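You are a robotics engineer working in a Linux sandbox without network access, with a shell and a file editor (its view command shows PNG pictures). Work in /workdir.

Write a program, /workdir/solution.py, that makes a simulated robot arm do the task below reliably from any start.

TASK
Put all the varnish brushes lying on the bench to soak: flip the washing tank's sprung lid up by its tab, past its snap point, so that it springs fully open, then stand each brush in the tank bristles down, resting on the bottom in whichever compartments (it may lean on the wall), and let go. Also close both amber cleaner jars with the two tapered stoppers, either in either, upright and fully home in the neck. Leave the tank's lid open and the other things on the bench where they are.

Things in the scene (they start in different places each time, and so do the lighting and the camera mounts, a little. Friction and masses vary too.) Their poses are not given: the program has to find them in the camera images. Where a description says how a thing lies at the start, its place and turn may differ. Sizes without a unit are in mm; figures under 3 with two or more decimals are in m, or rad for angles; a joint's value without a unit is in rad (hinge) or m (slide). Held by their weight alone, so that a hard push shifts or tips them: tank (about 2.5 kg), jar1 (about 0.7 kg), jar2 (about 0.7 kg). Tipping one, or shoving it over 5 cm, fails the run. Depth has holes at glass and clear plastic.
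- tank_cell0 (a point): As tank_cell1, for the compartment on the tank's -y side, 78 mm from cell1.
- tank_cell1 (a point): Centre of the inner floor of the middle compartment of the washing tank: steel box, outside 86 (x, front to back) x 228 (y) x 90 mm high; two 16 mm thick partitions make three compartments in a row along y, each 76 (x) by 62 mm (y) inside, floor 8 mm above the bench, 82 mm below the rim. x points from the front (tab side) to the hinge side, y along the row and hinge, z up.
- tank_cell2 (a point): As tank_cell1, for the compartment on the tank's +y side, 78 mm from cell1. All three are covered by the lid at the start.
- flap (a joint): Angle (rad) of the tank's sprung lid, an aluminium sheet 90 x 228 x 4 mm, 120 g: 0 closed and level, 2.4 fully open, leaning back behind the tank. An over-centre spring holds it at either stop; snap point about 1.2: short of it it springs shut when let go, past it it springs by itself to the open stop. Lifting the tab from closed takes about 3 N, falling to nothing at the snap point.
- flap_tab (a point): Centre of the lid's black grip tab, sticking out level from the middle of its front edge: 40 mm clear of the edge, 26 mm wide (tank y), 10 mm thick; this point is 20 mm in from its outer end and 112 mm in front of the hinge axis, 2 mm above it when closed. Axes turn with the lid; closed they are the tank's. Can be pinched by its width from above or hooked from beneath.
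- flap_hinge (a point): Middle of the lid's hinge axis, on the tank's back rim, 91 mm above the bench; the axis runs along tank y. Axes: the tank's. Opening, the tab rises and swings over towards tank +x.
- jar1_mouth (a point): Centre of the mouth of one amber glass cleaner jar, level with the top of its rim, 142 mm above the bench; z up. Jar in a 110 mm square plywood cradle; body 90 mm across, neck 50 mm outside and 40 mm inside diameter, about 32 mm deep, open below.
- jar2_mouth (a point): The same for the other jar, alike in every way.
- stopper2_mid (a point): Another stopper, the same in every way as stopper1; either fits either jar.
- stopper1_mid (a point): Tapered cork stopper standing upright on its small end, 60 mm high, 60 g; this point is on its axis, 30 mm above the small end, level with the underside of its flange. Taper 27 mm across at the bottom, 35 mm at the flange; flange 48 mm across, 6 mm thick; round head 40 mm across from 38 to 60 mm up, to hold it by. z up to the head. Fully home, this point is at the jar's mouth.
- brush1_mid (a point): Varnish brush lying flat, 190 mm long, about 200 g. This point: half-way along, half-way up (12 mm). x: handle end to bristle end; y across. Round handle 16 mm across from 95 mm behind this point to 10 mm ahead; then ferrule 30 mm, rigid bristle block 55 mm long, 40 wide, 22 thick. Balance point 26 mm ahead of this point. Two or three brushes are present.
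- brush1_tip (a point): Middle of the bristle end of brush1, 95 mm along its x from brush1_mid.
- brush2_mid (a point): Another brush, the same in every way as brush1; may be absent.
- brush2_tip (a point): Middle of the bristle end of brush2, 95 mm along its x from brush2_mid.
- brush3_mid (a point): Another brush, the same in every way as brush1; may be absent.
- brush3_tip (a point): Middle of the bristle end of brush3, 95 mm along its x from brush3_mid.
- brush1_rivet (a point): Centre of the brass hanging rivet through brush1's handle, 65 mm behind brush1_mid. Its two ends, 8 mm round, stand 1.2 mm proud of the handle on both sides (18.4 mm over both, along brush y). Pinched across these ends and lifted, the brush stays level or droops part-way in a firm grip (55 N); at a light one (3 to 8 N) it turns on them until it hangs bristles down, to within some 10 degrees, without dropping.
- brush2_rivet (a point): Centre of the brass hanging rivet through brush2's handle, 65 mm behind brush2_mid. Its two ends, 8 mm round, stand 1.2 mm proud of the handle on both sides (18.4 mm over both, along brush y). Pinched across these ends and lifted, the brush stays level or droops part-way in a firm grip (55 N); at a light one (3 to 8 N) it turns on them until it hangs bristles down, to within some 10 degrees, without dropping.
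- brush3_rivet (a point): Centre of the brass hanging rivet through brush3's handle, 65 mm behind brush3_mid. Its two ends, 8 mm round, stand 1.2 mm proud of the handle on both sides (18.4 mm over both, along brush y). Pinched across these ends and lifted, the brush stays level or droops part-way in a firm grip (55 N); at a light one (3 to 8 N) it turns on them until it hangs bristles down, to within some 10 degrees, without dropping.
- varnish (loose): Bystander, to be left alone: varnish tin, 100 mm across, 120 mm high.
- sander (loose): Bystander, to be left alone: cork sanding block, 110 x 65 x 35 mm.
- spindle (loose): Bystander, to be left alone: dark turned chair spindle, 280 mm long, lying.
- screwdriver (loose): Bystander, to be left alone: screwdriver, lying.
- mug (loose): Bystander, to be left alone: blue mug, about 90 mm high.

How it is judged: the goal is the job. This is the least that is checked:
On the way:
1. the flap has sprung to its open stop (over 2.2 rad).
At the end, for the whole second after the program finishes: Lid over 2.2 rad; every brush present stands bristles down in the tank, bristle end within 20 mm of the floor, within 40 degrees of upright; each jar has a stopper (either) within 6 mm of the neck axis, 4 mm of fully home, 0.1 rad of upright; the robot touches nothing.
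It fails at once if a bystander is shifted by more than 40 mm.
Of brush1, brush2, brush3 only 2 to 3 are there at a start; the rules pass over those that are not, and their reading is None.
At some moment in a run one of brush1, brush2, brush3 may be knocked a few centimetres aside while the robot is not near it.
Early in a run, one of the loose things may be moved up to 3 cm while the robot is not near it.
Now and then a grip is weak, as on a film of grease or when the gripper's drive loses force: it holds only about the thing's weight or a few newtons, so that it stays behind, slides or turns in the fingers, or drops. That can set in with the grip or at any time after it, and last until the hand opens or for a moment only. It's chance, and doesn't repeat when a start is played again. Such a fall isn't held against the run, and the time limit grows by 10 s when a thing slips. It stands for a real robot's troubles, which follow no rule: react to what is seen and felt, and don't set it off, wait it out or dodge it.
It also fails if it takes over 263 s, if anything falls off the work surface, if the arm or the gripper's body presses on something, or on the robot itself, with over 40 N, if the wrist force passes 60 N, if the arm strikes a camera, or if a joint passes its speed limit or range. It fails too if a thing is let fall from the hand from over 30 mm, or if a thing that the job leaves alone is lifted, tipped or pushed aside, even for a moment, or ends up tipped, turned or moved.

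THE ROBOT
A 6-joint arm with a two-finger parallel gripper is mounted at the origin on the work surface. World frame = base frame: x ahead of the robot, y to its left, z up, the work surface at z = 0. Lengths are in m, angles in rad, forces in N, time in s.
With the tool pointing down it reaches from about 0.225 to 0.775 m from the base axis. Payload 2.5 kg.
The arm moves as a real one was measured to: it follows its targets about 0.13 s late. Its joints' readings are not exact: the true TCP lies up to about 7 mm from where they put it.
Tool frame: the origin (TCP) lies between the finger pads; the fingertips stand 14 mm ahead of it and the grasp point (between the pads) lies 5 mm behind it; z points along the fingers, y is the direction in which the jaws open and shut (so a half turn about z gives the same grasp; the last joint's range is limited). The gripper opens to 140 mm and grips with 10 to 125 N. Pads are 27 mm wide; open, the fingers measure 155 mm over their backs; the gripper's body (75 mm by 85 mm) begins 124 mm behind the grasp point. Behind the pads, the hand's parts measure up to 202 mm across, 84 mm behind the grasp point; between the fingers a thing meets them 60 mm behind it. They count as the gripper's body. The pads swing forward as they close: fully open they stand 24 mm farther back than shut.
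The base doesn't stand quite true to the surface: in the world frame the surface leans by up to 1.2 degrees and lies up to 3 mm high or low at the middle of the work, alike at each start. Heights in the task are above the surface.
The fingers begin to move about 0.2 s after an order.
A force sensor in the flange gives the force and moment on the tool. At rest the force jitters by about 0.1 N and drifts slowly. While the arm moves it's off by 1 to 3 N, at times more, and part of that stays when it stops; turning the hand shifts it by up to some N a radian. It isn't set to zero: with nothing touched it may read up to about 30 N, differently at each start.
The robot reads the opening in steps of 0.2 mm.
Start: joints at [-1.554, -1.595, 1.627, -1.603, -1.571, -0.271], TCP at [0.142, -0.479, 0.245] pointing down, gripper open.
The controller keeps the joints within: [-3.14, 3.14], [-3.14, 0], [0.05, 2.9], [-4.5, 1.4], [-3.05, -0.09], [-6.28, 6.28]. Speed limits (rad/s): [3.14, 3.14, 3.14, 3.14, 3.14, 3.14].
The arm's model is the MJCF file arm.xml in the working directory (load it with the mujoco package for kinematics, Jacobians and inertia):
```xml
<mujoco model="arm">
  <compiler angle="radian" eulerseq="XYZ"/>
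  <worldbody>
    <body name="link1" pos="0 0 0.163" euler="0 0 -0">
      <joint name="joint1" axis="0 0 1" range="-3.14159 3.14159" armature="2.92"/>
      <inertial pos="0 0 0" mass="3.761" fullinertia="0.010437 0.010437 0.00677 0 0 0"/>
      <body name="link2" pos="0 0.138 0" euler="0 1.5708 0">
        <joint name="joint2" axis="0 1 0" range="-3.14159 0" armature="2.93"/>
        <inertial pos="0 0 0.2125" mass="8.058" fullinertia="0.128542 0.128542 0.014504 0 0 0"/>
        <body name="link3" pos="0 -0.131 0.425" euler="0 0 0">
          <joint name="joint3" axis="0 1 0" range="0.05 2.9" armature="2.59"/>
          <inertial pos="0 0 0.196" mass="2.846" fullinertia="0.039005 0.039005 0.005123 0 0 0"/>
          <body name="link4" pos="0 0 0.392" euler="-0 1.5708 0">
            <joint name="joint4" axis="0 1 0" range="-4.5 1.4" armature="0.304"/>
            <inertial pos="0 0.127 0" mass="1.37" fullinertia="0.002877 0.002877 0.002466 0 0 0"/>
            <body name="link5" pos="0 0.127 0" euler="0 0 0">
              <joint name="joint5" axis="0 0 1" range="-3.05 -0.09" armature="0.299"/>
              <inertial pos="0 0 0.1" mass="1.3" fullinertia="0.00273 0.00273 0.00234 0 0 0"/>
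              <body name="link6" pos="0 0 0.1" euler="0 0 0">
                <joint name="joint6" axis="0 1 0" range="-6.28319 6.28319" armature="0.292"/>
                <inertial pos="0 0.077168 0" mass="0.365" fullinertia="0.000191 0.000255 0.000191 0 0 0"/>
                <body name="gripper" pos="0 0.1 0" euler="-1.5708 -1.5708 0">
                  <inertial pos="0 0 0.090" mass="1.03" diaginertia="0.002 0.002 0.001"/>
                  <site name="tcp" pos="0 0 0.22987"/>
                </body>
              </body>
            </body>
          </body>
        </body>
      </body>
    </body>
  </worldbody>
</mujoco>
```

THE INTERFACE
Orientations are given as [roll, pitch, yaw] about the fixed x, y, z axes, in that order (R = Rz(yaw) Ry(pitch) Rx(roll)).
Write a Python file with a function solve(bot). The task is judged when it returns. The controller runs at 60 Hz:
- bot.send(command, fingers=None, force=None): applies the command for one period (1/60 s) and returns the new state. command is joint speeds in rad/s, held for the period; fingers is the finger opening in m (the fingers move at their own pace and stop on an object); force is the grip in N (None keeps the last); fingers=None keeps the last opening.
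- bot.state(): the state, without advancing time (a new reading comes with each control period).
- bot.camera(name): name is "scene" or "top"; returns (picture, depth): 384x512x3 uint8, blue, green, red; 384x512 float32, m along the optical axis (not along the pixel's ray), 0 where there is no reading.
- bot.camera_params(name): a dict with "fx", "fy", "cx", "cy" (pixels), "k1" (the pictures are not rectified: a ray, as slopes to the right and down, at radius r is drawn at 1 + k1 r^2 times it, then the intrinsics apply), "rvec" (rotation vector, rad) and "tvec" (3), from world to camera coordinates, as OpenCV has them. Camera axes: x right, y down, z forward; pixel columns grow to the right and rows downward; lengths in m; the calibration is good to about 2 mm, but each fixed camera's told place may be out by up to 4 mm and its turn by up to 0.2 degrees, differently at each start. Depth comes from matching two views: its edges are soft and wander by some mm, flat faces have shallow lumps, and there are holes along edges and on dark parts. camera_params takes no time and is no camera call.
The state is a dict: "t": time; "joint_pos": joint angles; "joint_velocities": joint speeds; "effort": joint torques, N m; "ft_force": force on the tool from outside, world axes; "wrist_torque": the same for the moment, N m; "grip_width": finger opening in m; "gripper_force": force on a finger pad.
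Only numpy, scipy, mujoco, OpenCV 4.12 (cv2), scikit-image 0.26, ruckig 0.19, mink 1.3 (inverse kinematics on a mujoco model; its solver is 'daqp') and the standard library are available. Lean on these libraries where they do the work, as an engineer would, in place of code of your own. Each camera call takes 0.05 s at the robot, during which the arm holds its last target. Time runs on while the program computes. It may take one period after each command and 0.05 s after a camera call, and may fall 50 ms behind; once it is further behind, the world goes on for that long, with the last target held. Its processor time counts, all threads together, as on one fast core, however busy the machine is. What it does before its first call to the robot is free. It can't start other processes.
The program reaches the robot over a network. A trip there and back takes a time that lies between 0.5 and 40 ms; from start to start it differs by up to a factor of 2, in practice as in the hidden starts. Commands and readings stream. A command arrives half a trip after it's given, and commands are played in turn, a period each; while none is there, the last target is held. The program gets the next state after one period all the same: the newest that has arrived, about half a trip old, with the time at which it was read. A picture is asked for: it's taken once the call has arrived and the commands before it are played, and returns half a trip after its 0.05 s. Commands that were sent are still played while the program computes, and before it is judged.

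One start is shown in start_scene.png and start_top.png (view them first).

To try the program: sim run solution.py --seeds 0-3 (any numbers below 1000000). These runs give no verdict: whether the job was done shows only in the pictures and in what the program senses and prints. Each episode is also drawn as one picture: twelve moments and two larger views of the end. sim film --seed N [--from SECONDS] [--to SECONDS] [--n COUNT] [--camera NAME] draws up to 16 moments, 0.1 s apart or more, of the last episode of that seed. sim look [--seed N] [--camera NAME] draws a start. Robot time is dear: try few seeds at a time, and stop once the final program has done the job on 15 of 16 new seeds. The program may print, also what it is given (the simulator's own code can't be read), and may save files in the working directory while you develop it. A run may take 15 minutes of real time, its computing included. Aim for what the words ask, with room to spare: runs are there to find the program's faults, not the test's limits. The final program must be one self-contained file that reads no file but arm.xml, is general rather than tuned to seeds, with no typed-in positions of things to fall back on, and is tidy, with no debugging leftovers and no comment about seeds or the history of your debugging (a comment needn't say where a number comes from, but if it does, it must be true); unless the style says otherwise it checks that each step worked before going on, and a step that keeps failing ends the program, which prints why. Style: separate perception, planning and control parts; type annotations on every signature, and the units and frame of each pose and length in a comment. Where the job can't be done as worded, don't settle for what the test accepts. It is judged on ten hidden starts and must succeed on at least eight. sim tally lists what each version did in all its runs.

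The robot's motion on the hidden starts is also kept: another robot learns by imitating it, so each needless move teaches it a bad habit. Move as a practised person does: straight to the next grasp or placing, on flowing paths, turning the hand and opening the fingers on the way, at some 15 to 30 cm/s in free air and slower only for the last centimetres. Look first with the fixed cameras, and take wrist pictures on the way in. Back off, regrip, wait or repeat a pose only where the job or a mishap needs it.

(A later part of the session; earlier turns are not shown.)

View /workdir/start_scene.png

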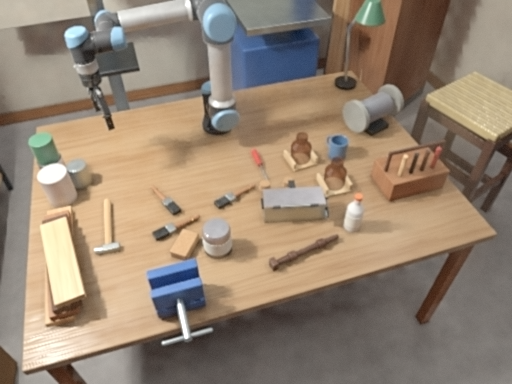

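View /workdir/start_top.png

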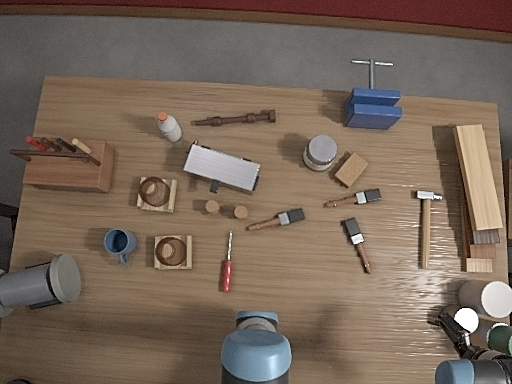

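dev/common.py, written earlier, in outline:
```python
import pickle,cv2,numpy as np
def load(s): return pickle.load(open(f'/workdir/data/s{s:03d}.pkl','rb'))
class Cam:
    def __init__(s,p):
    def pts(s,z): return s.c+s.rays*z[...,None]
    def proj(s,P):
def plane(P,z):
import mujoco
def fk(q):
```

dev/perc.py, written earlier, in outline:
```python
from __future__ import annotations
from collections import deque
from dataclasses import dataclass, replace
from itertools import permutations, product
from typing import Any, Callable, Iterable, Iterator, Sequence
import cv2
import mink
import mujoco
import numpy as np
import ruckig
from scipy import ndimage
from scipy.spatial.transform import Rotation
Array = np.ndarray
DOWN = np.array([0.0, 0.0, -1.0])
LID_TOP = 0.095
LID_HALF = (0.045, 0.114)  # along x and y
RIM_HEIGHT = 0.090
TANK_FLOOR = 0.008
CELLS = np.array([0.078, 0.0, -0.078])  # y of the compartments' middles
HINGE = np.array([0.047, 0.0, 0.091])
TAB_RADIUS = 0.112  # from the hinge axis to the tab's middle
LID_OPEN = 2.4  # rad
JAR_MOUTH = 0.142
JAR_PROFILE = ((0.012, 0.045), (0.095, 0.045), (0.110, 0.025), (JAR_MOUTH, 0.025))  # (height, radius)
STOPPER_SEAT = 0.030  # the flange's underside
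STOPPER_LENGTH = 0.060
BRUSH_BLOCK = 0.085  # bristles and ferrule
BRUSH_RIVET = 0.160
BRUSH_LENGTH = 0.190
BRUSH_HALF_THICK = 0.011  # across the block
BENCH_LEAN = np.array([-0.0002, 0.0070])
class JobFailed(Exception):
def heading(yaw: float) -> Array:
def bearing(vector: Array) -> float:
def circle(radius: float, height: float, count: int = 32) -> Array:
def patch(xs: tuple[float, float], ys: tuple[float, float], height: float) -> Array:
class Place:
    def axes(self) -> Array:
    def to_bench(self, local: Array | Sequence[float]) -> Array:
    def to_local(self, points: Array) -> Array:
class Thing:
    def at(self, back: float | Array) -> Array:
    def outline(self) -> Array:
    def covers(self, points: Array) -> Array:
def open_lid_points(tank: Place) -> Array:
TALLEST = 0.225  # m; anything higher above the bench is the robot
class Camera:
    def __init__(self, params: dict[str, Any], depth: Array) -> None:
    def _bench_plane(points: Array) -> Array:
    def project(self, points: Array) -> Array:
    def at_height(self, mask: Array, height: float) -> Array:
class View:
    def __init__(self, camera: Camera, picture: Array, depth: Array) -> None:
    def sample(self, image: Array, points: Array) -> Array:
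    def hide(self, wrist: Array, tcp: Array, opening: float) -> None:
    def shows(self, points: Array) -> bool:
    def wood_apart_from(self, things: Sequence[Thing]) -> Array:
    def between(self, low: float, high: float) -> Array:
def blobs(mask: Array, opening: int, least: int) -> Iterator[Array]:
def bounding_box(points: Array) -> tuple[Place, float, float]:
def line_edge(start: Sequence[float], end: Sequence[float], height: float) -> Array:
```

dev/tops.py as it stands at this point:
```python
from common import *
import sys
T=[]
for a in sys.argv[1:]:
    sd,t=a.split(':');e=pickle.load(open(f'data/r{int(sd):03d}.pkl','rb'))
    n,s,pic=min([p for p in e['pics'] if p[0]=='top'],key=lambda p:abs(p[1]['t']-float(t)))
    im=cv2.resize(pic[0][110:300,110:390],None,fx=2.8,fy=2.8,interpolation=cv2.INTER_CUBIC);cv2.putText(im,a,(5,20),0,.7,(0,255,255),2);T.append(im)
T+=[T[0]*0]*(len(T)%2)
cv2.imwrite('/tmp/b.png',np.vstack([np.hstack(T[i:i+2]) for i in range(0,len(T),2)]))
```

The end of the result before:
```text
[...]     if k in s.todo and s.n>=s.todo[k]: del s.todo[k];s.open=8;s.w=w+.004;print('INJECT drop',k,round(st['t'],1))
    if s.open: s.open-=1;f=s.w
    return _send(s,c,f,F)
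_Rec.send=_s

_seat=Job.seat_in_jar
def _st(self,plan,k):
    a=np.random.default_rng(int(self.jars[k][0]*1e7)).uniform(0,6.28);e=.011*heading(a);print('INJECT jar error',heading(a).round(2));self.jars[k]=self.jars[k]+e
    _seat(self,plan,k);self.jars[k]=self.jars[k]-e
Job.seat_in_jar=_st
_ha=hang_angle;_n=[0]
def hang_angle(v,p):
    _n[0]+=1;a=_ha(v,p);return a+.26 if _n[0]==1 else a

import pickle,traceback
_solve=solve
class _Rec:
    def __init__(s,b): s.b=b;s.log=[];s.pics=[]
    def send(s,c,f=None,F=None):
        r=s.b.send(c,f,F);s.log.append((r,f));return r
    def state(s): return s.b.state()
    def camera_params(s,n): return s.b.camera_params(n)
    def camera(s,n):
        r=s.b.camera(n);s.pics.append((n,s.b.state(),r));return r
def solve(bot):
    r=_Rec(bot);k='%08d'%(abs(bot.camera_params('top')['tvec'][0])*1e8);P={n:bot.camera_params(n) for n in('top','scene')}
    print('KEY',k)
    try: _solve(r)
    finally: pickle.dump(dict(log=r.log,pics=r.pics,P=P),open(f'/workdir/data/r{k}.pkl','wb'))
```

```bash
cd /workdir && sed -n 178,208p dev/p_perc.py; cat > dev/tight.py <<'E'
from common import *
import perc as S,sys
np.set_printoptions(suppress=True,linewidth=200,precision=3)
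T=[]
for sd in map(int,sys.argv[1:]):
    d=load(sd);pic=d['top'][0];cam=S.Camera(d['top_p'],pic[1]);v=S.View(cam,*pic);q=d['state']['joint_pos'];p,r=fk(q);v.hide(p-.33*r[:,2],p,.14)
    B=S.find_flat_brushes(v);St=S.find_upright_stoppers(v);J=S.find_jars(v);tk=S.find_closed_tank(v)
    if len(St)!=2: print(sd,[s.tip for s in St])
    ey=S.Eyes(None);ey._tops=np.where(v.valid[...,None],v.points,0)
    obs=np.vstack([ey.tops()]+[j+S.circle(r,h) for j in J for h,r in S.JAR_PROFILE[1:]])
    g=[S.clearance(S.hand_pose(b.at(.16)+[0,0,.006],S.bearing(b.axis)),.042,obs[~b.covers(obs)]) for b in B];b=B[np.argmin(g)]
    F=S.Place(b.at(.16)*[1,1,0],S.bearing(b.axis));L=F.to_local(obs)
    im=np.zeros((400,400,3),np.uint8)
    for x,y,z in L[np.argsort(L[:,2])]: cv2.circle(im,(int(200+x*1500),int(200-y*1500)),4,cv2.applyColorMap(np.uint8([[min(z/.15,1)*255]]),cv2.COLORMAP_TURBO)[0,0].tolist(),-1)
    for x,y,lo,hi in S.hand_boxes(.042): cv2.rectangle(im,(int(200-x*1500),int(200-y*1500)),(int(200+x*1500),int(200+y*1500)),(255,255,255),1)
    cv2.putText(im,str(sd),(5,20),0,.7,(0,255,255),2)
    xx,yy=np.meshgrid((np.arange(400)-200)/1500,(200-np.arange(400))/1500)
    c=v.sample(v.colour,F.to_bench(np.dstack([xx,yy,xx*0+.02]))).astype(np.uint8)
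    T.append(np.vstack([im,c]))
T+=[T[0]*0]*(-len(T)%4)
cv2.imwrite('/tmp/b.png',np.vstack([np.hstack(T[i:i+4]) for i in range(0,len(T),4)]))
E
cat dev/p_head.py dev/p_perc.py dev/p_path.py dev/p_plan.py dev/p_ctrl.py dev/p_job.py > dev/perc.py; PYTHONPATH=dev python dev/tight.py 28 45 80 83 77 22 93 95
```

View /tmp/b.png

```text
    """The shift of `guess` by up to `reach` m at which the depth best agrees with `model` (n, 3; m, thing's frame)."""
    steps = np.arange(-reach, reach + 1e-6, 0.004)
    origins = guess.pos + np.stack(np.meshgrid(steps, steps, [0.0]), -1).reshape(-1, 3)
    heights = view.sample(view.height, origins[:, None] + model @ guess.axes.T)
    return Place(origins[np.argmin(np.minimum(np.abs(heights - model[:, 2]), 0.03).sum(1))], guess.yaw)


def follow_closed_tank(view: View, tank: Place) -> Place:
    """Where the closed tank is, given that it is within some 3 cm of `tank`."""
    guess = tank
    for mask in blobs(view.between(LID_TOP - 0.02, LID_TOP + 0.015) & view.grey, 7, 400):
        points = tank.to_local(view.camera.at_height(mask, LID_TOP))
        low, high = np.percentile(points, [3, 97], axis=0)
        if np.hypot(*(low + high)[:2] / 2) < 0.045 and abs(high[1] - low[1] - 0.214) < 0.025:
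            guess = Place(tank.to_bench((low + high) / 2 * [1, 1, 0]), tank.yaw)
    return fit_edges(view, guess, lid_edges(), 0.006, 0.05)


def follow_open_tank(view: View, tank: Place) -> Place:
    """Where the open tank is, given that it is within some 3 cm of `tank`."""
    x, y = 0.043, LID_HALF[1]
    lid = tank.to_local(open_lid_points(tank))[::9]
    walls = [patch((-0.03, 0.03), (side, side), RIM_HEIGHT) for side in (-0.039, 0.039)]
    floors = [patch((0.0, 0.02), (cell - 0.015, cell + 0.015), TANK_FLOOR)[::3] for cell in CELLS]
    guess = fit_heights(view, tank, np.vstack([lid, *walls, *floors]), 0.032)
    top_x, top_z = HINGE[0] - 0.092 * np.cos(LID_OPEN), HINGE[2] + 0.092 * np.sin(LID_OPEN)
    edges = np.vstack([line_edge((top_x, -y), (top_x, y), top_z), line_edge((-x, -y), (-x, y), RIM_HEIGHT)]
                      + [line_edge((-0.035, side), (0.035, side), RIM_HEIGHT) for side in (-y, -0.047, -0.031, 0.031, 0.047, y)])
    return fit_edges(view, guess, edges, 0.005, 0.04)


Traceback (most recent call last):
  File "/workdir/dev/tight.py", line 1, in <module>
    from common import *
  File "/workdir/dev/common.py", line 1, in <module>
    import pickle,cv2,numpy as np
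ModuleNotFoundError: No module named 'cv2'
```

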